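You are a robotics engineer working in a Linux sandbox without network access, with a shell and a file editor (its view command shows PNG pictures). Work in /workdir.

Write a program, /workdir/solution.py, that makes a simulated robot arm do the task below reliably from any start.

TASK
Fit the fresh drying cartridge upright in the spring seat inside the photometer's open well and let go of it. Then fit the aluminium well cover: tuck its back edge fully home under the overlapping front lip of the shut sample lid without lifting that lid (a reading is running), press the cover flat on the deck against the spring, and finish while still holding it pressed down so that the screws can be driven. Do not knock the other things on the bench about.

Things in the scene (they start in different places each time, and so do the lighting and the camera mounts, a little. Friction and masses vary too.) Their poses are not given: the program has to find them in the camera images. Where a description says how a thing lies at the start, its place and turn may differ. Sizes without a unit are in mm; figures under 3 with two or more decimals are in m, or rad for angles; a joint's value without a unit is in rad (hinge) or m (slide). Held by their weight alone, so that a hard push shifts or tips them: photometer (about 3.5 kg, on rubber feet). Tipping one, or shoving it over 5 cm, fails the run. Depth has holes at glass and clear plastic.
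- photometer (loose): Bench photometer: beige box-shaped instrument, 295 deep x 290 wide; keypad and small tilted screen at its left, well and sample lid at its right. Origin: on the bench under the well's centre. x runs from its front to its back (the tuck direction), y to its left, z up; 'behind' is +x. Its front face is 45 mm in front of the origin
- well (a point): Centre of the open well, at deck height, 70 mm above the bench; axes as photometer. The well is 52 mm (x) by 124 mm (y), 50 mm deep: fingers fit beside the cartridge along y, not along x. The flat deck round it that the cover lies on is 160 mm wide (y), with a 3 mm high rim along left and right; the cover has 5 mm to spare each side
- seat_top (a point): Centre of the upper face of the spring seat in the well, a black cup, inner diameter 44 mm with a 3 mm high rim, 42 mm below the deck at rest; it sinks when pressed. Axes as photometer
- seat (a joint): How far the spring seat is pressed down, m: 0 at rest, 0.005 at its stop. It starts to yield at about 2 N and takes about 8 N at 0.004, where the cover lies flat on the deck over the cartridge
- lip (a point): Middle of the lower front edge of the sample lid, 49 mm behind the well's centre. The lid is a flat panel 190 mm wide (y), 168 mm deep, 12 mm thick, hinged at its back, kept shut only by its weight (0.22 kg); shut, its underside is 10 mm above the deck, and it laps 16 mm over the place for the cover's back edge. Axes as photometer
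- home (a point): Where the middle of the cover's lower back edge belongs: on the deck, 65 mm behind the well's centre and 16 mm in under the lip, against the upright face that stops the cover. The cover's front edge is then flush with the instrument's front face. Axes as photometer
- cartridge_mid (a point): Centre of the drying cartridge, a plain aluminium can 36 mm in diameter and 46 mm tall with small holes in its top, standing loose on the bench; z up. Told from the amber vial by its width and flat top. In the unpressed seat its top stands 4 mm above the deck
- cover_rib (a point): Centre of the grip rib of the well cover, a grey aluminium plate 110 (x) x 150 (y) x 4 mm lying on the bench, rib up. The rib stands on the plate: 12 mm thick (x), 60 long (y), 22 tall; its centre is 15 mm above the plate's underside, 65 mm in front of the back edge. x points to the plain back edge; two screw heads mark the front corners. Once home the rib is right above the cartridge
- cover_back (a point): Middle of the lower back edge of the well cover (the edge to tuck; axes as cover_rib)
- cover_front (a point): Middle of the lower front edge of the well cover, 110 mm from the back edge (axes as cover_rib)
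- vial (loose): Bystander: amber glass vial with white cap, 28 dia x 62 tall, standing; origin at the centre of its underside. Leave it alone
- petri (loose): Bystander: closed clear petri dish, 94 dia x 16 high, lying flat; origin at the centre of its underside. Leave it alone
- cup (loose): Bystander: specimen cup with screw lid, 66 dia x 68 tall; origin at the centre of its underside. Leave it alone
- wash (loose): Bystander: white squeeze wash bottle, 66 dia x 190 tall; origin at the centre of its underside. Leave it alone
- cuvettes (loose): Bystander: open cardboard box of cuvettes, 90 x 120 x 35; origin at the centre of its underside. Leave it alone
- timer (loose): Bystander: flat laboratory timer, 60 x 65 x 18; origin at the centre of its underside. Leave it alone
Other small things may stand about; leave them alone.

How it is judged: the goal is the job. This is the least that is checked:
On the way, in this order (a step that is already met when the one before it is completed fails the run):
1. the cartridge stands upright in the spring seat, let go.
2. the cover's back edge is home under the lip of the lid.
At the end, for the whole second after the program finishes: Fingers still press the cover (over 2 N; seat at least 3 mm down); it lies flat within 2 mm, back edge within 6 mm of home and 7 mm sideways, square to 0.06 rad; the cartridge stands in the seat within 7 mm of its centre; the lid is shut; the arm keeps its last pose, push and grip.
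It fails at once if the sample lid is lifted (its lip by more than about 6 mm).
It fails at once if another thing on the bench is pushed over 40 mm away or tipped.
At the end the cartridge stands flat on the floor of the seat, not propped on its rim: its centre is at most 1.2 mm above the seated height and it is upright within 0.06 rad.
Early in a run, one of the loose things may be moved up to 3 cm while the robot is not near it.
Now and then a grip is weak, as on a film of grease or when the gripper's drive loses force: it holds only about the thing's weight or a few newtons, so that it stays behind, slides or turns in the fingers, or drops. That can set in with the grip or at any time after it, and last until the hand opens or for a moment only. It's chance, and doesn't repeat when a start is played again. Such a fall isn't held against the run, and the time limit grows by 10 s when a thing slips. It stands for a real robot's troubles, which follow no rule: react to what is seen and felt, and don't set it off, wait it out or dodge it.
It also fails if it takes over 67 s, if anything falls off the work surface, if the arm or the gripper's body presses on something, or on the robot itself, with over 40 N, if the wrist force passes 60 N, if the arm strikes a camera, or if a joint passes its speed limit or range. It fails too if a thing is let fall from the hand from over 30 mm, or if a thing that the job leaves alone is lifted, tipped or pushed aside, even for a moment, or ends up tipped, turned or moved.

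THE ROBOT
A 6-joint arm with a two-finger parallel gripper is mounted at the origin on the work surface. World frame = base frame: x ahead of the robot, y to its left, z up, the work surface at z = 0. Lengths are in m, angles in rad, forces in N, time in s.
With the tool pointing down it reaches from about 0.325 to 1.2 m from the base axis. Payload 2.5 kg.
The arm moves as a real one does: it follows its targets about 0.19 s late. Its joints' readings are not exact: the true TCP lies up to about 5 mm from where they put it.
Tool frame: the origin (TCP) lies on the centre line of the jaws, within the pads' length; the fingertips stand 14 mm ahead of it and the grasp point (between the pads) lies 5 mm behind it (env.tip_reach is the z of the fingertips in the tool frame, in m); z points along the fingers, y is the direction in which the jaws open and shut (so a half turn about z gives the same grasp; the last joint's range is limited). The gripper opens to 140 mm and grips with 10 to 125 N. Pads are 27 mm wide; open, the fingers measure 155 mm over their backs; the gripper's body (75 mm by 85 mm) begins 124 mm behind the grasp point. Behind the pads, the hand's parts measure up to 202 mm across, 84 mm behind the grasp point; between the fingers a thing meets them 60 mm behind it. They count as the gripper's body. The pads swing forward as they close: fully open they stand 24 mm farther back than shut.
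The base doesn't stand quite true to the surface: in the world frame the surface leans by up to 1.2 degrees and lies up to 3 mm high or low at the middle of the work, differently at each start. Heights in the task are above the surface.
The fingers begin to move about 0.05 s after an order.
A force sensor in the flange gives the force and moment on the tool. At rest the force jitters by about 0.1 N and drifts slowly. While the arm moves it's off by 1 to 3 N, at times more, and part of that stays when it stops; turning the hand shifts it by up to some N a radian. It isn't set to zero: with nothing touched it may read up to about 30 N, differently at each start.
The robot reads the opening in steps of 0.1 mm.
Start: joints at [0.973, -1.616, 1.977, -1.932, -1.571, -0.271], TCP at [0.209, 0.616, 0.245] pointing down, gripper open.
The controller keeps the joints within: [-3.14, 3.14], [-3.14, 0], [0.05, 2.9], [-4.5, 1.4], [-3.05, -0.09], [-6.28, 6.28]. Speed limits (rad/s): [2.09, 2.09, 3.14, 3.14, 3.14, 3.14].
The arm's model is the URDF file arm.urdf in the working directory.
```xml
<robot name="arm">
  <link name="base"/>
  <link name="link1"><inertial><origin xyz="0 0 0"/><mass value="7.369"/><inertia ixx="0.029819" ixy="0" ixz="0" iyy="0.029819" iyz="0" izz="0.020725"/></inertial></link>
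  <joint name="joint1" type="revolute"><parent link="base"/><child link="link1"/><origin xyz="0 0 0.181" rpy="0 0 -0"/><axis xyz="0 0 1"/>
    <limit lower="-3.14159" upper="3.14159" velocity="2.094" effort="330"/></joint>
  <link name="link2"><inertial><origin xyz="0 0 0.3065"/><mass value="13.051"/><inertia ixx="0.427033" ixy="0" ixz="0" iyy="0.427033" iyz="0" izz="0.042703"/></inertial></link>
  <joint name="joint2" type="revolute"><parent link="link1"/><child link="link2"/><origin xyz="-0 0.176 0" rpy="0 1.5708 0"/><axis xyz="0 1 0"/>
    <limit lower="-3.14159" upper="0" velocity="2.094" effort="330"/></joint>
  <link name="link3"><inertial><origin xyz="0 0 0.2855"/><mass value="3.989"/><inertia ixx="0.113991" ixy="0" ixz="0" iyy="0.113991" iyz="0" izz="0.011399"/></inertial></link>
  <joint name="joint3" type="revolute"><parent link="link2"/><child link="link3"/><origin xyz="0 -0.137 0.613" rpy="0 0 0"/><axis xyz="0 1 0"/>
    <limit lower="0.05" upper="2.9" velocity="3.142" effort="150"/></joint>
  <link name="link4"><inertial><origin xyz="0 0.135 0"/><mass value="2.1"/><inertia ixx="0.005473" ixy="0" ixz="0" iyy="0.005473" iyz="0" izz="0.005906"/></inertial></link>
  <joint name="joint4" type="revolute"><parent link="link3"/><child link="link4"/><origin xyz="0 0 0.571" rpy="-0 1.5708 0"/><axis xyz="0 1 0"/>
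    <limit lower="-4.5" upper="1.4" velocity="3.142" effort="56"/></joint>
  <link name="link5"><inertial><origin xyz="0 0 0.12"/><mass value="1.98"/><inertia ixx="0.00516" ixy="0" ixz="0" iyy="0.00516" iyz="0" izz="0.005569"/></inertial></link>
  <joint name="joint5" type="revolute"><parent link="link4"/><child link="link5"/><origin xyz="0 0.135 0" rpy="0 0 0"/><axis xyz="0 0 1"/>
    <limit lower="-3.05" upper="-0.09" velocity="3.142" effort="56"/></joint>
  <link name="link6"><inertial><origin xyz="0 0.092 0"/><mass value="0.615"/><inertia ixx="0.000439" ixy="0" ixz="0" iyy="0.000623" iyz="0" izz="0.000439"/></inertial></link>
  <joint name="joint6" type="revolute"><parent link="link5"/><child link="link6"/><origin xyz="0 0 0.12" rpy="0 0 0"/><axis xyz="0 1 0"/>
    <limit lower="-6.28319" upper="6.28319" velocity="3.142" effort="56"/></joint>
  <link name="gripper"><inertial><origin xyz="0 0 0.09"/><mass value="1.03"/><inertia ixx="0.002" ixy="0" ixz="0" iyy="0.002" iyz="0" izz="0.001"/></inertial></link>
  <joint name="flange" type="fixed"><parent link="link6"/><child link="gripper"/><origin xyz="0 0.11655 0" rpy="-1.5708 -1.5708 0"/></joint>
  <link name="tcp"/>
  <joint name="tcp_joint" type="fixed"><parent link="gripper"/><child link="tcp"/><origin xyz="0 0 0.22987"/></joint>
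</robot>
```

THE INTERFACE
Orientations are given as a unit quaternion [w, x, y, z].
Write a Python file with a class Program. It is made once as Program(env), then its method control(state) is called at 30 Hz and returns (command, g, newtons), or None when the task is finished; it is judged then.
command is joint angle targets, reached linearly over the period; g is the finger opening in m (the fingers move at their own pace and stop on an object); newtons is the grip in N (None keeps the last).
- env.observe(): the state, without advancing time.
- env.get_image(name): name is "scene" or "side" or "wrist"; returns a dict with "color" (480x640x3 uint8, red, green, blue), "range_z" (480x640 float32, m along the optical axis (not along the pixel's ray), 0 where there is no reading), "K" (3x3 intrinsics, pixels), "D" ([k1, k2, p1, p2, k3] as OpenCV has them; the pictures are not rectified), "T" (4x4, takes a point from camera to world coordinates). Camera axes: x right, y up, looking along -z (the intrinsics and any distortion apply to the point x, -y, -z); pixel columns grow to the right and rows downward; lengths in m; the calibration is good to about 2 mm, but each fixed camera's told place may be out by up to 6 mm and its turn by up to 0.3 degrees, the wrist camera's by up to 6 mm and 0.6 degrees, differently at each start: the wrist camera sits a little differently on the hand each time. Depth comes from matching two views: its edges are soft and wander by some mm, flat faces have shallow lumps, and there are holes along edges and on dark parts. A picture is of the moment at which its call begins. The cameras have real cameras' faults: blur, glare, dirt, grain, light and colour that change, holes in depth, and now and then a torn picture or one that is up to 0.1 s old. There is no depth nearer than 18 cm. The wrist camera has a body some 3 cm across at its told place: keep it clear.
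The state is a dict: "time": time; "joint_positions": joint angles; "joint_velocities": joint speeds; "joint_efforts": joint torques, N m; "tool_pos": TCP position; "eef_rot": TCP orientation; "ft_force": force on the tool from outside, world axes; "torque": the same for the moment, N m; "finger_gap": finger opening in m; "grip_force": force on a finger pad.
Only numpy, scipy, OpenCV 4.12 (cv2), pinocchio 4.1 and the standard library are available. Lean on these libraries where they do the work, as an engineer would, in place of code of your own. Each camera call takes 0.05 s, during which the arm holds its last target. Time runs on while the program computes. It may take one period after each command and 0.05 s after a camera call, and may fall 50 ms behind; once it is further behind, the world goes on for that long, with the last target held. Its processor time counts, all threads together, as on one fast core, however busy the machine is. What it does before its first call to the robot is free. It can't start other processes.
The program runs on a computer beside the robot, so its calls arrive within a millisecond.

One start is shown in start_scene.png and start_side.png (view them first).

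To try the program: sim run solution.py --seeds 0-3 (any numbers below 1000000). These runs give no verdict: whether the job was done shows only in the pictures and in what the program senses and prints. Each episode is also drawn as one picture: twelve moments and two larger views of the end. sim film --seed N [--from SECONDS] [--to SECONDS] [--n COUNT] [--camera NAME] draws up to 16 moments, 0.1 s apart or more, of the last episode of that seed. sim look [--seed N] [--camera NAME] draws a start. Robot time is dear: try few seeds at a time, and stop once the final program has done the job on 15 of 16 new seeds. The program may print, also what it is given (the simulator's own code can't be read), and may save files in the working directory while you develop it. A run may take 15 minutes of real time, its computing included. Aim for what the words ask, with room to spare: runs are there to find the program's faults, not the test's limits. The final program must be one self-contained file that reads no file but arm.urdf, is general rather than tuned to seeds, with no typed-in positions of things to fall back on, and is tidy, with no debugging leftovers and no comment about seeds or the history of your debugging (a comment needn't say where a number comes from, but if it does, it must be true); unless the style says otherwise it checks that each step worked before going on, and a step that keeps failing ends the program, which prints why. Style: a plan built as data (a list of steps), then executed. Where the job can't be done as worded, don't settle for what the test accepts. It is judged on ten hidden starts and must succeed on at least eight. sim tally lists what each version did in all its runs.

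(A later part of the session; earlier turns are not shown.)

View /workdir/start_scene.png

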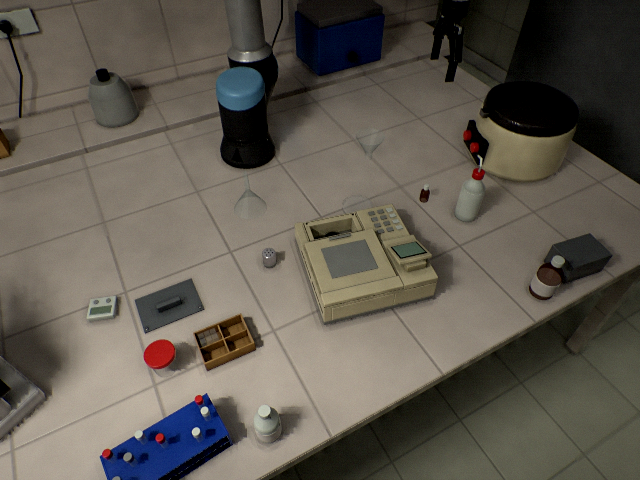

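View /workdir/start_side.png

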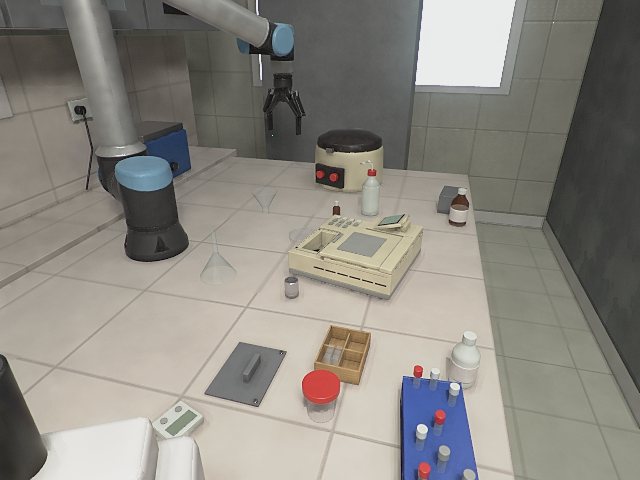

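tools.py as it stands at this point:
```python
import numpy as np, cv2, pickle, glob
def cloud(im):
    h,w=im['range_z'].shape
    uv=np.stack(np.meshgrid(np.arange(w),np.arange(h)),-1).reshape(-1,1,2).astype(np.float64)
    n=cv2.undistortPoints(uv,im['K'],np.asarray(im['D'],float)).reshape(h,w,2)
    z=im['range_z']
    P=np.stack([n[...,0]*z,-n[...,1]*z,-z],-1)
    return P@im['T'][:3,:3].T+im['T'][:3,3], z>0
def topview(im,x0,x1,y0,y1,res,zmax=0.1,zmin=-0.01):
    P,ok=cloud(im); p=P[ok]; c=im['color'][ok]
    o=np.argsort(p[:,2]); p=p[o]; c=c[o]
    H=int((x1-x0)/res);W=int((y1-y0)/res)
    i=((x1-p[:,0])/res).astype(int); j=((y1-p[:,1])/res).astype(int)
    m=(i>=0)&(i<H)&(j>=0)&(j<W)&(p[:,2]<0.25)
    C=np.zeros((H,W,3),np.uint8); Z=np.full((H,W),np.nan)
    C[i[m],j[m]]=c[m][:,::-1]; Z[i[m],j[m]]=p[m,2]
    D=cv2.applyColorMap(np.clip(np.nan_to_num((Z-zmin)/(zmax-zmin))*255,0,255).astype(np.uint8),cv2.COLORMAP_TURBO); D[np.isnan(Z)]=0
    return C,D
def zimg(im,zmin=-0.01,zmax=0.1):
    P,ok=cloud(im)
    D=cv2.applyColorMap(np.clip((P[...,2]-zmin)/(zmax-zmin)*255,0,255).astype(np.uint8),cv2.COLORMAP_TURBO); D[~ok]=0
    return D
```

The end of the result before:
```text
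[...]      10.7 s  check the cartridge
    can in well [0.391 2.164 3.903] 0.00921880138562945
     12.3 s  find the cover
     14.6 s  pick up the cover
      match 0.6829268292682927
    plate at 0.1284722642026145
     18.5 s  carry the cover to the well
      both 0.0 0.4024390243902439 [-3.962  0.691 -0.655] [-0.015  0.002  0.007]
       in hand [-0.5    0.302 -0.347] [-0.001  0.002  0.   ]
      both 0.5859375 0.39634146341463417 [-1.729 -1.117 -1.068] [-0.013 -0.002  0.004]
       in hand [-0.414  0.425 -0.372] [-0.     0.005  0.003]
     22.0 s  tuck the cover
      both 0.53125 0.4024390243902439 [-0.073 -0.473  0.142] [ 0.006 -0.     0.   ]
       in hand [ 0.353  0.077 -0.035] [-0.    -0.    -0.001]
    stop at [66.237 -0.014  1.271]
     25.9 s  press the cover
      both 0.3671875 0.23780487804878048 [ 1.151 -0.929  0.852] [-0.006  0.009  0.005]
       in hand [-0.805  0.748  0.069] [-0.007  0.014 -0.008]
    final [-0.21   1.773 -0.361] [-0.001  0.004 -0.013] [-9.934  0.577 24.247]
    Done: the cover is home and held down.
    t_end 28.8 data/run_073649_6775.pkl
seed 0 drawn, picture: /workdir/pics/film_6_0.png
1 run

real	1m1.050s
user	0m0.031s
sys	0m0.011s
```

View /workdir/pics/film_6_0.png

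```bash
cd /workdir; cat > show.py <<'E'
import sys,pickle,numpy as np,cv2,pinocchio as pin
from tools import *
np.set_printoptions(precision=1,suppress=True,floatmode='fixed',linewidth=200)
d=pickle.load(open(sys.argv[1],'rb'))
if sys.argv[2]=='log':
    W=pin.SE3(d['well']); t0,t1=map(float,sys.argv[3:5]); k=int(sys.argv[5]) if len(sys.argv)>5 else 1
    L=[l for l in d['log'] if t0<=l['time']<=t1]; f0=L[0]['ft_force']
    for l in L[::k]:
        print('%.2f'%l['time'],W.actInv(l['target'][:3,3].copy())*1000,W.actInv(l['tool_pos'])*1000,'F',(l['ft_force']-f0)@W.rotation,'M',(l['torque']-L[0]['torque'])@W.rotation*10,'%.1f %.1f'%(l['finger_gap']*1000,l['grip_force']))
else:
    ims=[i for i in d['images'] if i['name']=='wrist']
    print([(n,round(i['st']['time'],1)) for n,i in enumerate(ims)])
    sel=[ims[int(a)] for a in sys.argv[3:]]
    cv2.imwrite('a.png',np.vstack([np.hstack([i['color'][...,::-1],zimg(i,-.01,.14)]) for i in sel]))
E
f=data/run_073649_6775.pkl; python3 show.py $f log 3.8 5 2; python3 show.py $f log 8.9 10.8 2;  python3 show.py $f log 16.5 19 2; python3 show.py $f log 23 29 2; python3 show.py $f im 4 5 8 11
```

View /workdir/a.png

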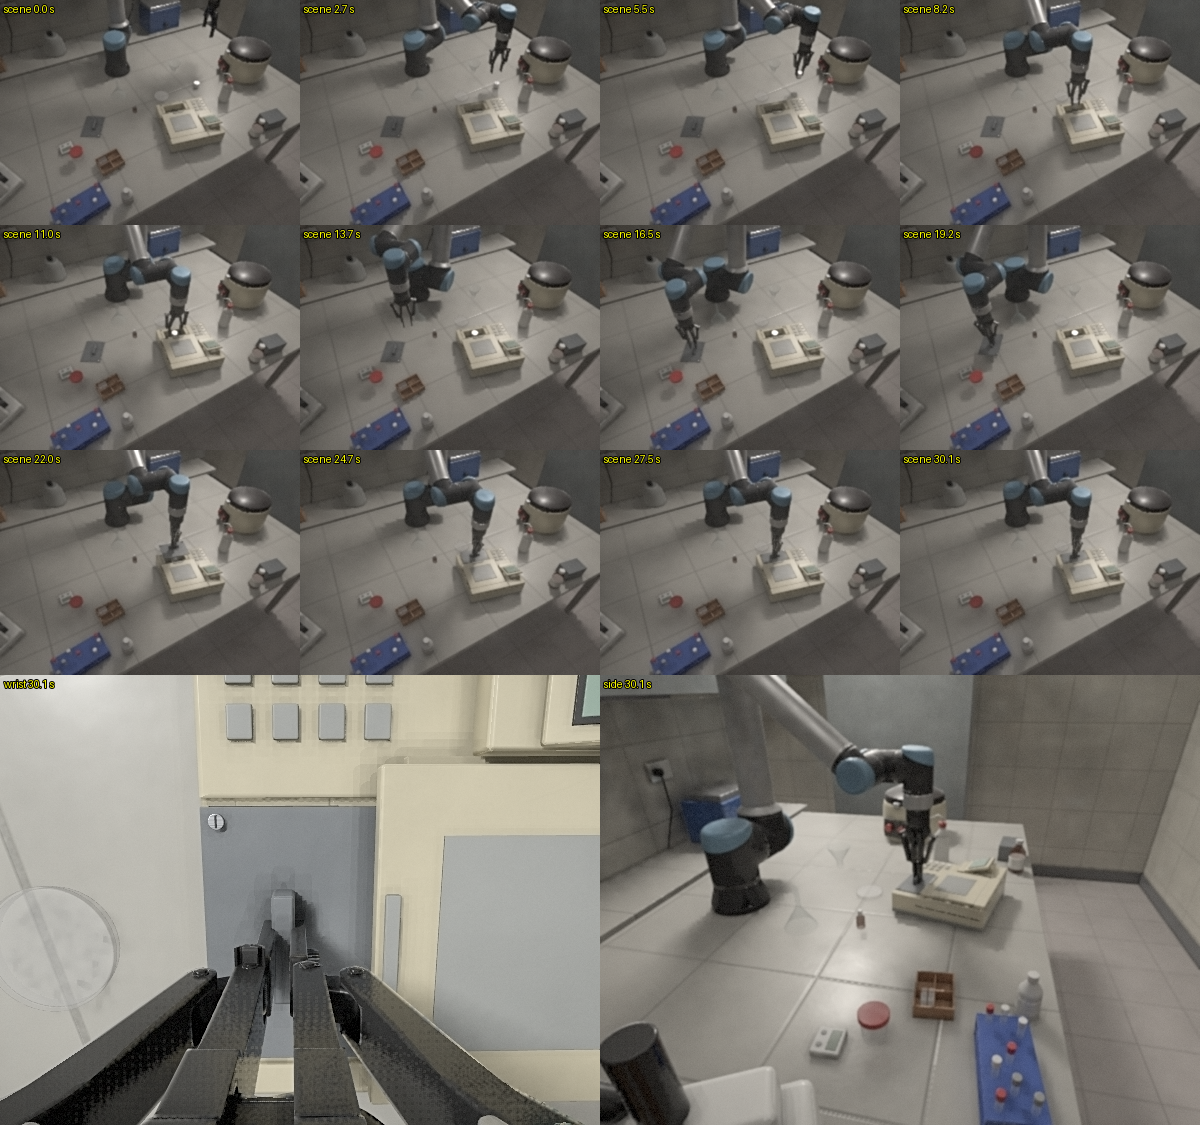

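```text
3.81 [-199.4  238.1  -31.4] [-200.0  238.4   -6.1] F [0.0 0.0 0.0] M [0.0 0.0 0.0] 58.0 0.0
3.88 [-199.4  238.0  -35.1] [-199.7  238.3  -14.3] F [-0.0  0.9  0.3] M [ 0.1  0.1 -0.0] 58.0 0.0
3.94 [-199.4  238.0  -36.4] [-199.6  238.2  -21.7] F [-1.1  0.7 -1.0] M [0.0 0.2 0.2] 58.0 0.0
4.01 [-199.4  238.0  -36.4] [-199.5  238.1  -27.6] F [-0.7  0.9 -0.3] M [-0.1  0.2 -0.0] 58.0 0.0
4.08 [-199.4  238.0  -36.4] [-199.5  238.0  -31.6] F [-0.3  0.2  0.1] M [0.1 0.2 0.1] 58.0 0.0
4.14 [-199.4  238.0  -36.4] [-199.5  238.0  -33.9] F [-0.4 -0.3 -0.2] M [0.1 0.2 0.1] 58.0 0.0
4.21 [-199.4  238.0  -36.4] [-199.5  238.0  -35.2] F [-0.3  0.5  0.2] M [0.1 0.2 0.0] 58.0 0.0
4.28 [-199.4  238.0  -36.4] [-199.4  238.0  -35.8] F [-0.1  0.4  0.4] M [0.2 0.0 0.1] 58.0 0.0
4.34 [-199.4  238.0  -36.4] [-199.4  238.0  -36.1] F [-0.5  0.3 -0.1] M [0.0 0.2 0.0] 58.0 0.0
4.41 [-199.4  238.0  -36.4] [-199.4  238.0  -36.3] F [-0.5  0.4 -0.0] M [-0.1  0.3  0.0] 58.0 0.0
4.47 [-199.4  238.0  -36.4] [-199.4  238.0  -36.3] F [-0.4  0.5 -0.2] M [ 0.1  0.2 -0.0] 55.7 0.0
4.54 [-199.4  238.0  -36.4] [-199.4  238.0  -36.4] F [-0.6  0.3  0.1] M [-0.1  0.1 -0.0] 39.9 0.0
4.61 [-199.4  238.0  -36.4] [-199.0  238.3  -36.0] F [-0.5  0.5  2.6] M [ 0.7 -0.2 -0.1] 33.1 49.6
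4.67 [-199.4  238.0  -36.4] [-199.0  238.3  -36.1] F [-0.7  0.5  4.6] M [ 0.5 -0.0  0.1] 33.1 49.7
4.74 [-199.4  238.0  -36.0] [-199.0  238.3  -36.1] F [-0.7  0.4  4.8] M [0.4 0.3 0.1] 33.1 49.7
4.81 [-199.4  238.1  -33.4] [-199.0  238.3  -36.1] F [-0.4  0.5  3.7] M [ 1.3 -0.9 -0.0] 33.1 49.7
4.88 [-199.4  238.1  -27.4] [-199.3  238.1  -35.9] F [-0.8 -0.1 -1.0] M [-0.2  0.6  0.1] 33.1 49.3
4.94 [-199.5  238.2  -17.9] [-199.5  238.0  -34.9] F [-0.5  0.6 -1.1] M [-0.0  0.3  0.1] 33.1 49.3
8.93 [ 0.8  2.5 -0.9] [ 0.7  2.5 -0.6] F [0.0 0.0 0.0] M [0.0 0.0 0.0] 33.1 49.3
8.99 [ 0.8  2.5 -1.2] [ 0.7  2.5 -0.8] F [-0.0 -0.1  0.0] M [ 0.0 -0.1 -0.1] 33.1 49.3
9.11 [ 0.8  2.5 -1.7] [ 0.7  2.5 -0.9] F [-0.2 -0.4 -0.1] M [-0.1  0.0 -0.1] 33.1 49.3
9.18 [ 0.8  2.5 -2.3] [ 0.7  2.5 -1.1] F [-0.1 -0.2  0.1] M [ 0.1 -0.2  0.0] 33.1 49.3
9.24 [ 0.8  2.5 -2.8] [ 0.7  2.5 -1.3] F [-0.2 -0.2 -0.0] M [ 0.0 -0.0 -0.1] 33.1 49.3
9.31 [ 0.8  2.6 -3.3] [ 0.8  2.5 -1.7] F [ 0.1 -0.4  0.1] M [ 0.0 -0.1 -0.1] 33.1 49.3
9.38 [ 0.8  2.6 -3.9] [ 0.8  2.5 -2.2] F [0.3 0.1 0.0] M [-0.1 -0.3 -0.1] 33.1 49.3
9.44 [ 0.8  2.6 -4.4] [ 0.7  2.5 -2.7] F [-0.3  0.0  0.2] M [-0.0 -0.0 -0.0] 33.1 49.3
9.51 [ 0.8  2.6 -4.9] [ 0.8  2.5 -3.2] F [ 0.2 -0.0 -0.6] M [-0.1 -0.1  0.1] 33.1 49.3
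9.57 [ 0.8  2.6 -5.5] [ 0.8  2.5 -3.8] F [ 0.1 -0.2 -0.3] M [ 0.0 -0.1  0.1] 33.1 49.3
9.64 [ 0.8  2.6 -6.0] [ 0.8  2.6 -4.3] F [ 0.6 -0.5 -0.1] M [-0.1 -0.1  0.0] 33.1 49.3
9.71 [ 0.8  2.6 -6.5] [ 0.8  2.6 -4.8] F [ 0.1 -0.5 -0.4] M [-0.2 -0.1 -0.1] 33.1 49.3
9.78 [ 0.8  2.6 -7.1] [ 0.8  2.6 -5.3] F [ 0.1 -0.5 -0.1] M [-0.1 -0.1 -0.1] 33.1 49.3
9.84 [ 0.8  2.6 -7.6] [ 0.8  2.6 -5.9] F [ 0.3 -0.3  0.2] M [ 0.0 -0.3 -0.1] 33.1 49.3
9.91 [ 0.8  2.6 -8.1] [ 0.8  2.6 -6.4] F [ 0.0 -0.3  0.1] M [-0.1 -0.0 -0.1] 33.1 49.3
9.97 [ 0.9  2.6 -8.7] [ 0.8  2.6 -6.9] F [-0.3 -0.5  0.2] M [-0.1 -0.1 -0.1] 33.1 49.3
10.04 [ 0.9  2.6 -9.2] [ 0.8  2.6 -7.5] F [-0.5 -0.3  2.2] M [-0.7  1.0  0.1] 33.1 49.4
10.11 [ 0.9  2.6 -9.4] [ 0.9  2.6 -7.9] F [-0.7 -0.1  3.0] M [-0.7  2.4 -0.0] 33.1 49.5
10.18 [ 0.9  2.6 -8.8] [ 0.9  2.6 -8.4] F [-0.5 -0.1  3.4] M [-1.1  3.0  0.0] 33.1 49.5
10.24 [ 0.9  2.6 -7.8] [ 1.0  2.6 -8.7] F [-0.8 -0.3  3.9] M [-1.1  3.3 -0.0] 33.1 49.6
10.31 [ 0.9  2.6 -7.4] [ 1.0  2.6 -8.7] F [-0.6 -0.6  3.6] M [-1.0  3.5 -0.1] 33.1 49.6
10.38 [ 0.9  2.6 -7.4] [ 1.0  2.6 -8.3] F [-0.5 -0.3  3.4] M [-0.9  2.9 -0.0] 33.1 49.6
10.44 [ 0.9  2.6 -7.4] [ 1.0  2.6 -7.9] F [-0.3  0.4  2.3] M [-0.1  1.0 -0.1] 35.5 7.5
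10.51 [ 0.9  2.6 -7.4] [ 0.9  2.6 -7.7] F [0.1 0.2 0.5] M [0.2 0.0 0.0] 51.3 0.0
10.57 [ 0.9  2.6 -7.4] [ 0.9  2.6 -7.6] F [-0.1  0.1  0.5] M [ 0.2  0.0 -0.1] 58.0 0.0
10.64 [ 0.9  2.6 -7.4] [ 0.9  2.6 -7.5] F [ 0.1 -0.1  0.3] M [ 0.2 -0.0 -0.1] 58.0 0.0
10.71 [ 0.9  2.6 -7.3] [ 0.9  2.6 -7.4] F [0.1 0.1 0.3] M [ 0.1 -0.0  0.1] 58.0 0.0
10.78 [ 0.9  2.6 -5.6] [ 0.9  2.6 -7.4] F [0.1 0.2 0.4] M [ 0.1 -0.2 -0.0] 58.0 0.0
16.51 [ -43.5 -465.6  -37.1] [ -45.2 -465.3  -17.7] F [0.0 0.0 0.0] M [0.0 0.0 0.0] 24.0 0.0
16.57 [ -43.5 -465.5  -43.1] [ -44.4 -465.5  -23.1] F [-0.6 -0.9 -0.3] M [-0.2  0.3 -0.1] 24.0 0.0
16.64 [ -43.5 -465.5  -47.5] [ -43.9 -465.6  -29.1] F [-0.6 -0.1 -0.3] M [0.1 0.3 0.1] 24.0 0.0
16.71 [ -43.5 -465.4  -49.7] [ -43.7 -465.6  -35.2] F [-0.8  0.2 -0.7] M [0.2 0.5 0.1] 24.0 0.0
16.77 [ -43.4 -465.4  -50.1] [ -43.6 -465.5  -40.5] F [-0.7 -0.6 -0.9] M [-0.1  0.3 -0.2] 24.0 0.0
16.84 [ -43.4 -465.4  -50.1] [ -43.6 -465.4  -44.5] F [ 0.2 -0.3 -0.7] M [0.1 0.3 0.0] 24.0 0.0
16.91 [ -43.4 -465.4  -50.1] [ -43.6 -465.4  -47.1] F [ 0.2 -0.9 -1.0] M [ 0.0  0.3 -0.1] 24.0 0.0
16.98 [ -43.4 -465.4  -50.1] [ -43.6 -465.4  -48.6] F [-0.6 -0.9 -0.8] M [-0.1  0.4 -0.2] 24.0 0.0
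17.04 [ -43.4 -465.4  -50.1] [ -43.5 -465.4  -49.4] F [-0.5 -0.9  0.1] M [ 0.1  0.5 -0.1] 24.0 0.0
17.11 [ -43.4 -465.4  -50.1] [ -43.5 -465.4  -49.7] F [-0.4 -0.4  0.2] M [ 0.1  0.5 -0.1] 24.0 0.0
17.18 [ -43.4 -465.4  -50.3] [ -43.5 -465.4  -49.9] F [-0.5 -0.5 -0.2] M [-0.0  0.4 -0.1] 24.0 0.0
17.24 [ -43.4 -465.4  -50.7] [ -43.5 -465.4  -50.0] F [-0.4 -0.5 -0.2] M [ 0.0  0.5 -0.2] 24.0 0.0
17.31 [ -43.4 -465.4  -51.1] [ -43.4 -465.4  -50.2] F [-0.7 -0.6 -0.3] M [ 0.0  0.5 -0.1] 24.0 0.0
17.38 [ -43.4 -465.4  -51.5] [ -43.4 -465.4  -50.4] F [-0.3 -0.8 -0.5] M [-0.1  0.4 -0.0] 24.0 0.0
17.44 [ -43.4 -465.4  -51.9] [ -43.4 -465.4  -50.7] F [-0.4 -1.1 -0.6] M [-0.4  0.4  0.0] 24.0 0.0
17.51 [ -43.4 -465.4  -52.3] [ -43.4 -465.4  -51.1] F [-0.4 -1.3 -0.8] M [-0.3  0.5 -0.2] 24.0 0.0
17.57 [ -43.4 -465.4  -52.7] [ -43.4 -465.4  -51.4] F [-0.8 -1.0 -1.1] M [-0.1  0.4 -0.1] 24.0 0.0
17.64 [ -43.4 -465.4  -53.1] [ -43.4 -465.4  -51.8] F [-0.5 -0.8 -1.2] M [-0.3  0.6 -0.1] 24.0 0.0
17.71 [ -43.4 -465.4  -53.5] [ -43.4 -465.4  -52.2] F [-1.0 -0.9 -0.9] M [-0.1  0.5 -0.0] 24.0 0.0
17.77 [ -43.4 -465.4  -53.9] [ -43.4 -465.4  -52.6] F [-0.8 -0.4 -0.8] M [-0.1  0.5 -0.0] 24.0 0.0
17.84 [ -43.4 -465.4  -54.3] [ -43.4 -465.4  -53.0] F [-0.8 -0.2 -0.6] M [-0.0  0.5 -0.1] 24.0 0.0
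17.91 [ -43.4 -465.4  -54.7] [ -43.4 -465.4  -53.4] F [-0.7 -0.3 -0.9] M [ 0.1  0.4 -0.1] 24.0 0.0
17.98 [ -43.4 -465.4  -55.1] [ -43.4 -465.4  -53.8] F [-0.7 -0.3 -0.3] M [-0.0  0.3  0.0] 24.0 0.0
18.04 [ -43.4 -465.4  -55.0] [ -43.3 -465.5  -54.1] F [-2.1  1.0  9.1] M [ 3.9  7.1 -0.4] 24.0 4.7
18.11 [ -43.4 -465.4  -54.3] [ -43.1 -465.8  -54.1] F [-2.8  1.6 13.3] M [ 5.3  9.5 -0.2] 24.0 6.9
18.18 [ -43.4 -465.4  -53.7] [ -42.9 -465.9  -54.1] F [-2.3  1.7 12.3] M [ 5.5  8.7 -0.2] 24.0 6.4
18.24 [ -43.4 -465.4  -53.6] [ -43.0 -465.8  -54.0] F [ 0.8 -0.7  3.3] M [-0.9 -4.1  0.2] 24.0 2.0
18.31 [ -43.4 -465.4  -53.6] [ -43.2 -465.6  -53.9] F [ 0.2 -1.0  0.2] M [-1.0 -0.7 -0.1] 24.0 0.3
18.38 [ -43.4 -465.4  -53.6] [ -43.3 -465.6  -53.8] F [3.9 6.6 1.3] M [13.5 -7.3 -0.3] 14.2 1.4
18.44 [ -43.4 -465.4  -53.6] [ -43.0 -465.8  -53.4] F [ 0.3 -1.3  3.0] M [-3.2 -1.3 -0.2] 8.1 79.6
18.51 [ -43.4 -465.4  -53.6] [ -43.1 -465.7  -53.4] F [ 0.2 -1.2  2.4] M [-2.8 -1.1  0.0] 8.1 79.6
18.57 [ -43.4 -465.4  -53.2] [ -43.2 -465.7  -53.4] F [ 0.3 -1.2  2.4] M [-2.7 -0.9 -0.1] 8.1 79.6
18.64 [ -43.4 -465.4  -50.7] [ -43.2 -465.7  -53.4] F [-0.0 -1.2  1.4] M [-2.5 -0.7 -0.2] 8.1 79.5
18.71 [ -43.5 -465.3  -44.8] [ -43.4 -465.5  -53.2] F [-0.3 -0.6 -1.9] M [-0.8  0.1 -0.0] 8.1 79.2
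18.77 [ -43.6 -465.3  -35.4] [ -43.6 -465.3  -52.2] F [-0.3 -0.4 -2.9] M [0.2 0.4 0.0] 8.1 79.1
18.84 [ -43.6 -465.2  -22.7] [ -43.7 -465.1  -49.1] F [-0.9 -0.1 -3.9] M [-0.0  0.3 -0.2] 8.1 79.1
18.91 [ -43.8 -465.1   -7.7] [ -43.8 -465.1  -43.3] F [ 0.3 -0.6 -3.7] M [-0.1  0.2 -0.1] 8.1 79.1
18.98 [ -43.9 -464.9    8.4] [ -43.8 -465.1  -34.7] F [-1.3 -0.8 -4.2] M [ 0.1  0.6 -0.1] 8.1 79.1
23.06 [-22.5   1.5  38.9] [-22.6   1.5  38.8] F [0.0 0.0 0.0] M [0.0 0.0 0.0] 8.1 79.2
23.12 [-22.4   1.5  38.6] [-22.7   1.5  38.8] F [0.1 0.0 0.1] M [ 0.1 -0.2 -0.2] 8.1 79.2
23.19 [-22.1   1.4  37.9] [-22.6   1.5  38.8] F [0.0 0.1 0.0] M [ 0.1  0.1 -0.2] 8.1 79.2
23.26 [-21.6   1.2  36.8] [-22.6   1.5  38.7] F [-0.1  0.2  0.1] M [ 0.1  0.2 -0.3] 8.1 79.2
23.32 [-21.0   1.1  35.4] [-22.4   1.4  38.3] F [-0.0  0.3 -0.1] M [-0.0  0.1 -0.2] 8.1 79.2
23.39 [-20.5   0.9  34.1] [-22.1   1.4  37.6] F [-0.2  0.3 -0.2] M [-0.0  0.2 -0.1] 8.1 79.2
23.46 [-20.0   0.8  33.2] [-21.7   1.2  36.6] F [0.0 0.2 0.2] M [ 0.1  0.1 -0.1] 8.1 79.2
23.52 [-19.5   0.7  32.6] [-21.2   1.1  35.5] F [ 0.1  0.5 -0.5] M [-0.2 -0.2 -0.1] 8.1 79.2
23.59 [-18.7   0.7  32.2] [-20.8   1.0  34.5] F [ 1.0  0.0 -0.2] M [-0.2 -0.1 -0.1] 8.1 79.1
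23.66 [-17.3   0.7  31.7] [-20.2   0.9  33.6] F [-0.2 -0.4 -0.6] M [-0.3 -0.1 -0.0] 8.1 79.1
23.73 [-15.6   0.7  31.1] [-19.6   0.8  32.9] F [-0.0 -0.2 -0.1] M [-0.3 -0.0  0.0] 8.1 79.1
23.79 [-13.4   0.7  30.3] [-18.6   0.7  32.3] F [ 0.3  0.5 -0.0] M [ 0.1  0.2 -0.0] 8.1 79.1
23.86 [-11.2   0.7  29.4] [-17.3   0.8  31.7] F [ 0.3  0.3 -0.5] M [-0.3  0.4 -0.1] 8.1 79.1
23.93 [-8.9  0.7 28.6] [-15.6   0.7  31.0] F [ 0.5 -0.1 -0.6] M [ 0.0  0.8 -0.2] 8.1 79.1
23.99 [-6.8  0.7 27.9] [-13.7   0.7  30.2] F [-0.0 -0.1 -0.6] M [-0.1  1.1  0.1] 8.1 79.1
24.06 [-5.1  0.7 27.2] [-11.7   0.7  29.5] F [-0.2  0.1 -1.3] M [-0.1  1.4  0.0] 8.1 79.1
24.12 [-3.9  0.7 26.8] [-9.6  0.7 28.7] F [ 0.3  0.5 -0.6] M [0.1 2.1 0.1] 8.1 79.1
24.19 [-3.2  0.7 26.5] [-7.7  0.7 28.0] F [-0.0 -0.1 -0.3] M [-0.1  2.4  0.1] 8.1 79.1
24.26 [-2.9  0.7 26.4] [-6.1  0.7 27.4] F [ 0.7  0.3 -0.5] M [-0.0  2.7  0.3] 8.1 79.1
24.32 [-2.8  0.7 26.4] [-4.9  0.7 26.9] F [ 0.0 -0.3  0.4] M [-0.0  3.0  0.1] 8.1 79.1
24.39 [-2.8  0.7 26.4] [-4.1  0.7 26.6] F [-0.2 -0.0 -0.3] M [-0.2  3.3  0.2] 8.1 79.1
24.46 [-2.8  0.7 26.4] [-3.6  0.7 26.5] F [-0.4 -0.4 -0.5] M [-0.1  3.4  0.1] 8.1 79.1
24.52 [-2.8  0.7 26.4] [-3.3  0.7 26.4] F [-0.4 -0.0 -0.3] M [0.0 3.4 0.2] 8.1 79.1
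24.59 [-2.7  0.7 26.4] [-3.2  0.7 26.3] F [-0.1  0.5  0.1] M [0.1 3.6 0.2] 8.1 79.1
24.66 [-2.3  0.7 26.4] [-3.1  0.7 26.3] F [-0.4  0.7 -0.3] M [0.1 3.6 0.3] 8.1 79.1
24.73 [-2.0  0.7 26.4] [-2.9  0.7 26.3] F [-1.0  0.4 -0.4] M [0.1 3.7 0.2] 8.1 79.1
24.79 [-1.7  0.7 26.4] [-2.7  0.7 26.3] F [-0.7  0.2 -0.4] M [0.1 3.8 0.2] 8.1 79.1
24.86 [-1.3  0.7 26.4] [-2.5  0.7 26.3] F [-0.1  0.5 -0.4] M [0.1 3.7 0.3] 8.1 79.1
24.93 [-1.0  0.7 26.4] [-2.2  0.6 26.3] F [-0.5  0.4 -0.5] M [0.0 3.6 0.3] 8.1 79.1
24.99 [-0.7  0.7 26.4] [-1.9  0.7 26.3] F [-0.3 -0.1 -0.5] M [0.1 3.6 0.4] 8.1 79.1
25.06 [-0.3  0.7 26.4] [-1.6  0.7 26.3] F [ 0.0  0.0 -0.5] M [-0.1  3.5  0.1] 8.1 79.1
25.12 [-0.0  0.7 26.4] [-1.2  0.7 26.3] F [-0.1  0.0 -0.7] M [0.1 3.4 0.2] 8.1 79.1
25.19 [ 0.3  0.7 26.4] [-0.9  0.7 26.3] F [-0.0  0.2 -0.9] M [-0.0  3.4  0.3] 8.1 79.1
25.26 [ 0.7  0.7 26.4] [-0.6  0.7 26.3] F [-0.1 -0.1 -0.8] M [-0.1  3.4  0.1] 8.1 79.1
25.32 [ 1.0  0.7 26.4] [-0.2  0.7 26.3] F [-0.4  0.3 -0.5] M [0.0 3.5 0.3] 8.1 79.1
25.39 [ 1.3  0.7 26.4] [ 0.1  0.7 26.3] F [ 0.1  0.1 -0.6] M [0.1 3.3 0.2] 8.1 79.1
25.46 [ 1.7  0.7 26.4] [ 0.4  0.7 26.3] F [-0.2  0.2 -0.8] M [-0.1  3.5  0.3] 8.1 79.1
25.52 [ 2.0  0.7 26.4] [ 0.8  0.7 26.3] F [ 0.1  0.1 -0.5] M [0.1 3.5 0.3] 8.1 79.1
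25.59 [ 2.3  0.7 26.5] [ 1.1  0.7 26.3] F [ 0.3  0.1 -0.3] M [0.0 3.5 0.2] 8.1 79.1
25.66 [ 2.7  0.7 26.5] [ 1.4  0.7 26.3] F [-0.0  0.3 -0.5] M [-0.0  3.4  0.2] 8.1 79.1
25.73 [ 3.0  0.7 26.5] [ 1.8  0.7 26.3] F [-0.2 -0.0  0.0] M [0.0 3.5 0.2] 8.1 79.1
25.79 [ 3.3  0.7 26.5] [ 2.1  0.7 26.3] F [-0.1  0.1 -0.1] M [-0.0  3.6  0.1] 8.1 79.1
25.86 [ 3.7  0.7 26.5] [ 2.4  0.7 26.3] F [-2.8  0.3  1.2] M [ 0.1 12.6  0.4] 8.1 79.2
25.93 [ 3.5  0.7 26.5] [ 2.5  0.7 26.2] F [-5.4 -0.2  2.9] M [-0.5 22.3  0.4] 8.1 79.4
25.99 [ 2.9  0.7 26.5] [ 2.5  0.7 26.1] F [-7.9 -0.4  4.6] M [-1.1 30.8  0.7] 8.1 79.6
26.06 [ 2.5  0.7 26.5] [ 2.5  0.7 26.1] F [-8.2 -0.4  5.4] M [-1.1 31.8  0.7] 8.1 79.7
26.12 [ 2.4  0.7 26.5] [ 2.4  0.7 26.1] F [-5.7 -0.1  3.5] M [-0.6 23.8  0.5] 8.1 79.6
26.19 [ 2.4  0.7 26.4] [ 2.4  0.7 26.2] F [-3.6  0.1  1.8] M [ 0.5 15.4  0.4] 8.1 79.4
26.26 [ 2.4  0.7 26.3] [ 2.3  0.7 26.2] F [-1.8  0.3  0.8] M [ 1.4 10.0  0.4] 8.1 79.2
26.32 [ 2.3  0.7 26.1] [ 2.3  0.7 26.3] F [-1.3  0.4  0.1] M [1.9 7.7 0.3] 8.1 79.2
26.39 [ 2.1  0.7 25.6] [ 2.2  0.7 26.2] F [-0.7  0.3  0.1] M [1.8 6.8 0.5] 8.1 79.2
26.46 [ 1.9  0.7 25.0] [ 2.2  0.7 26.1] F [-0.7  0.2 -0.2] M [1.1 6.5 0.4] 8.1 79.1
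26.52 [ 1.7  0.7 24.3] [ 2.1  0.7 25.8] F [-0.7  0.7 -0.4] M [1.5 6.4 0.5] 8.1 79.1
26.59 [ 1.4  0.7 23.5] [ 2.0  0.7 25.4] F [-0.9 -0.0 -0.1] M [1.0 6.3 0.5] 8.1 79.1
26.66 [ 1.1  0.7 22.7] [ 1.8  0.7 24.9] F [-0.5  0.9 -0.2] M [1.0 5.8 0.5] 8.1 79.1
26.73 [ 0.8  0.7 21.9] [ 1.5  0.7 24.2] F [-0.0 -0.2 -0.6] M [0.2 5.2 0.5] 8.1 79.1
26.79 [ 0.6  0.7 21.1] [ 1.3  0.7 23.4] F [-0.7 -0.1  0.4] M [-0.1  7.6  0.5] 8.1 79.2
26.86 [ 0.4  0.7 20.5] [ 1.1  0.7 22.7] F [-1.1 -0.4  1.3] M [-0.6  7.7  0.7] 8.1 79.3
26.93 [ 0.2  0.7 20.1] [ 0.9  0.7 22.0] F [-0.7  0.2  2.0] M [-0.8  7.7  0.4] 8.1 79.4
26.99 [ 0.1  0.7 19.9] [ 0.7  0.7 21.5] F [-0.5 -0.2  2.8] M [-1.4  7.4  0.6] 8.1 79.5
27.06 [ 0.1  0.7 19.8] [ 0.6  0.7 21.0] F [ 0.3 -0.5  3.5] M [-2.3  7.0  0.4] 8.1 79.6
27.12 [ 0.1  0.7 19.8] [ 0.4  0.7 20.6] F [-0.1 -0.4  3.8] M [-2.3  8.9  0.7] 8.1 79.6
27.19 [ 0.1  0.7 19.6] [ 0.3  0.7 20.3] F [-0.7 -0.3  5.0] M [-1.8  9.8  0.4] 8.1 79.7
27.26 [ 0.1  0.7 19.5] [ 0.3  0.7 20.2] F [-0.3 -0.0  4.7] M [-1.8 10.4  0.6] 8.1 79.7
27.32 [ 0.1  0.7 19.4] [ 0.3  0.7 20.0] F [-0.2  0.1  5.0] M [-1.8 11.0  0.7] 8.1 79.7
27.39 [ 0.1  0.7 19.2] [ 0.3  0.7 19.9] F [-0.6 -0.2  4.9] M [-1.9 11.6  0.7] 8.1 79.7
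27.46 [ 0.1  0.7 19.1] [ 0.3  0.7 19.8] F [-0.8 -0.3  5.5] M [-1.8 12.2  0.6] 8.1 79.7
27.52 [ 0.1  0.7 19.0] [ 0.3  0.7 19.7] F [-0.7 -0.1  5.8] M [-1.8 12.2  0.6] 8.1 79.8
27.59 [ 0.1  0.7 18.8] [ 0.3  0.7 19.5] F [-1.0  0.1  6.4] M [-1.4 12.8  0.5] 8.1 79.8
27.66 [ 0.1  0.7 18.7] [ 0.3  0.7 19.4] F [-1.2  0.1  6.9] M [-1.7 13.7  0.6] 8.1 79.9
27.73 [ 0.1  0.7 18.6] [ 0.4  0.7 19.3] F [-1.5 -0.0  7.4] M [-1.8 14.7  0.4] 8.1 80.0
27.79 [ 0.1  0.7 18.4] [ 0.4  0.8 19.2] F [-1.7  0.0  8.3] M [-1.9 15.7  0.4] 8.1 80.0
27.86 [ 0.1  0.7 18.3] [ 0.4  0.8 19.1] F [-2.1 -0.1  9.1] M [-2.1 17.3  0.2] 8.1 80.1
27.93 [ 0.1  0.7 18.2] [ 0.4  0.8 19.0] F [-2.6 -0.1 10.1] M [-2.3 19.1  0.1] 8.1 80.2
27.99 [ 0.1  0.7 18.0] [ 0.5  0.8 18.9] F [-3.2 -0.0 11.3] M [-2.5 21.3  0.2] 8.1 80.3
28.06 [ 0.1  0.7 17.9] [ 0.5  0.8 18.9] F [-3.6 -0.1 13.1] M [-3.0 24.2  0.4] 8.1 80.5
28.12 [ 0.1  0.7 17.8] [ 0.5  0.8 18.8] F [-4.5  0.0 14.9] M [-3.4 27.2  0.4] 8.1 80.7
28.19 [ 0.1  0.7 17.8] [ 0.5  0.8 18.7] F [-6.7 -0.8 18.3] M [-5.1 34.2  0.2] 8.1 81.0
28.26 [ 0.1  0.7 17.8] [ 0.6  0.8 18.7] F [-8.7 -0.9 21.0] M [-6.3 40.7  0.3] 8.1 81.4
28.32 [ 0.1  0.7 17.8] [ 0.6  0.8 18.7] F [-9.3 -1.4 22.7] M [-7.3 43.7  0.3] 8.1 81.6
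28.39 [ 0.1  0.7 17.8] [ 0.6  0.8 18.7] F [-9.9 -1.4 23.2] M [-7.5 45.2  0.4] 8.1 81.7
28.46 [ 0.1  0.7 17.8] [ 0.6  0.8 18.7] F [-10.2  -1.2  23.5] M [-7.6 46.1  0.4] 8.1 81.7
28.52 [ 0.1  0.7 17.8] [ 0.6  0.8 18.7] F [-10.2  -1.5  23.8] M [-7.7 46.5  0.3] 8.1 81.7
28.59 [ 0.1  0.7 17.8] [ 0.6  0.8 18.7] F [-10.2  -1.5  23.9] M [-7.6 46.8  0.4] 8.1 81.7
28.66 [ 0.1  0.7 17.8] [ 0.6  0.8 18.7] F [-10.1  -1.5  23.9] M [-7.5 46.7  0.5] 8.1 81.7
28.73 [ 0.1  0.7 17.8] [ 0.6  0.8 18.7] F [-10.3  -1.4  24.0] M [-7.4 46.9  0.3] 8.1 81.7
28.84 [ 0.1  0.7 17.8] [ 0.6  0.8 18.7] F [-10.2  -1.1  23.9] M [-7.3 46.9  0.4] 8.1 81.7
[(0, 0.0), (1, 0.1), (2, 0.2), (3, 2.8), (4, 7.1), (5, 9.0), (6, 12.1), (7, 12.2), (8, 14.5), (9, 15.7), (10, 21.8), (11, 21.9), (12, 23.0), (13, 28.8)]
```

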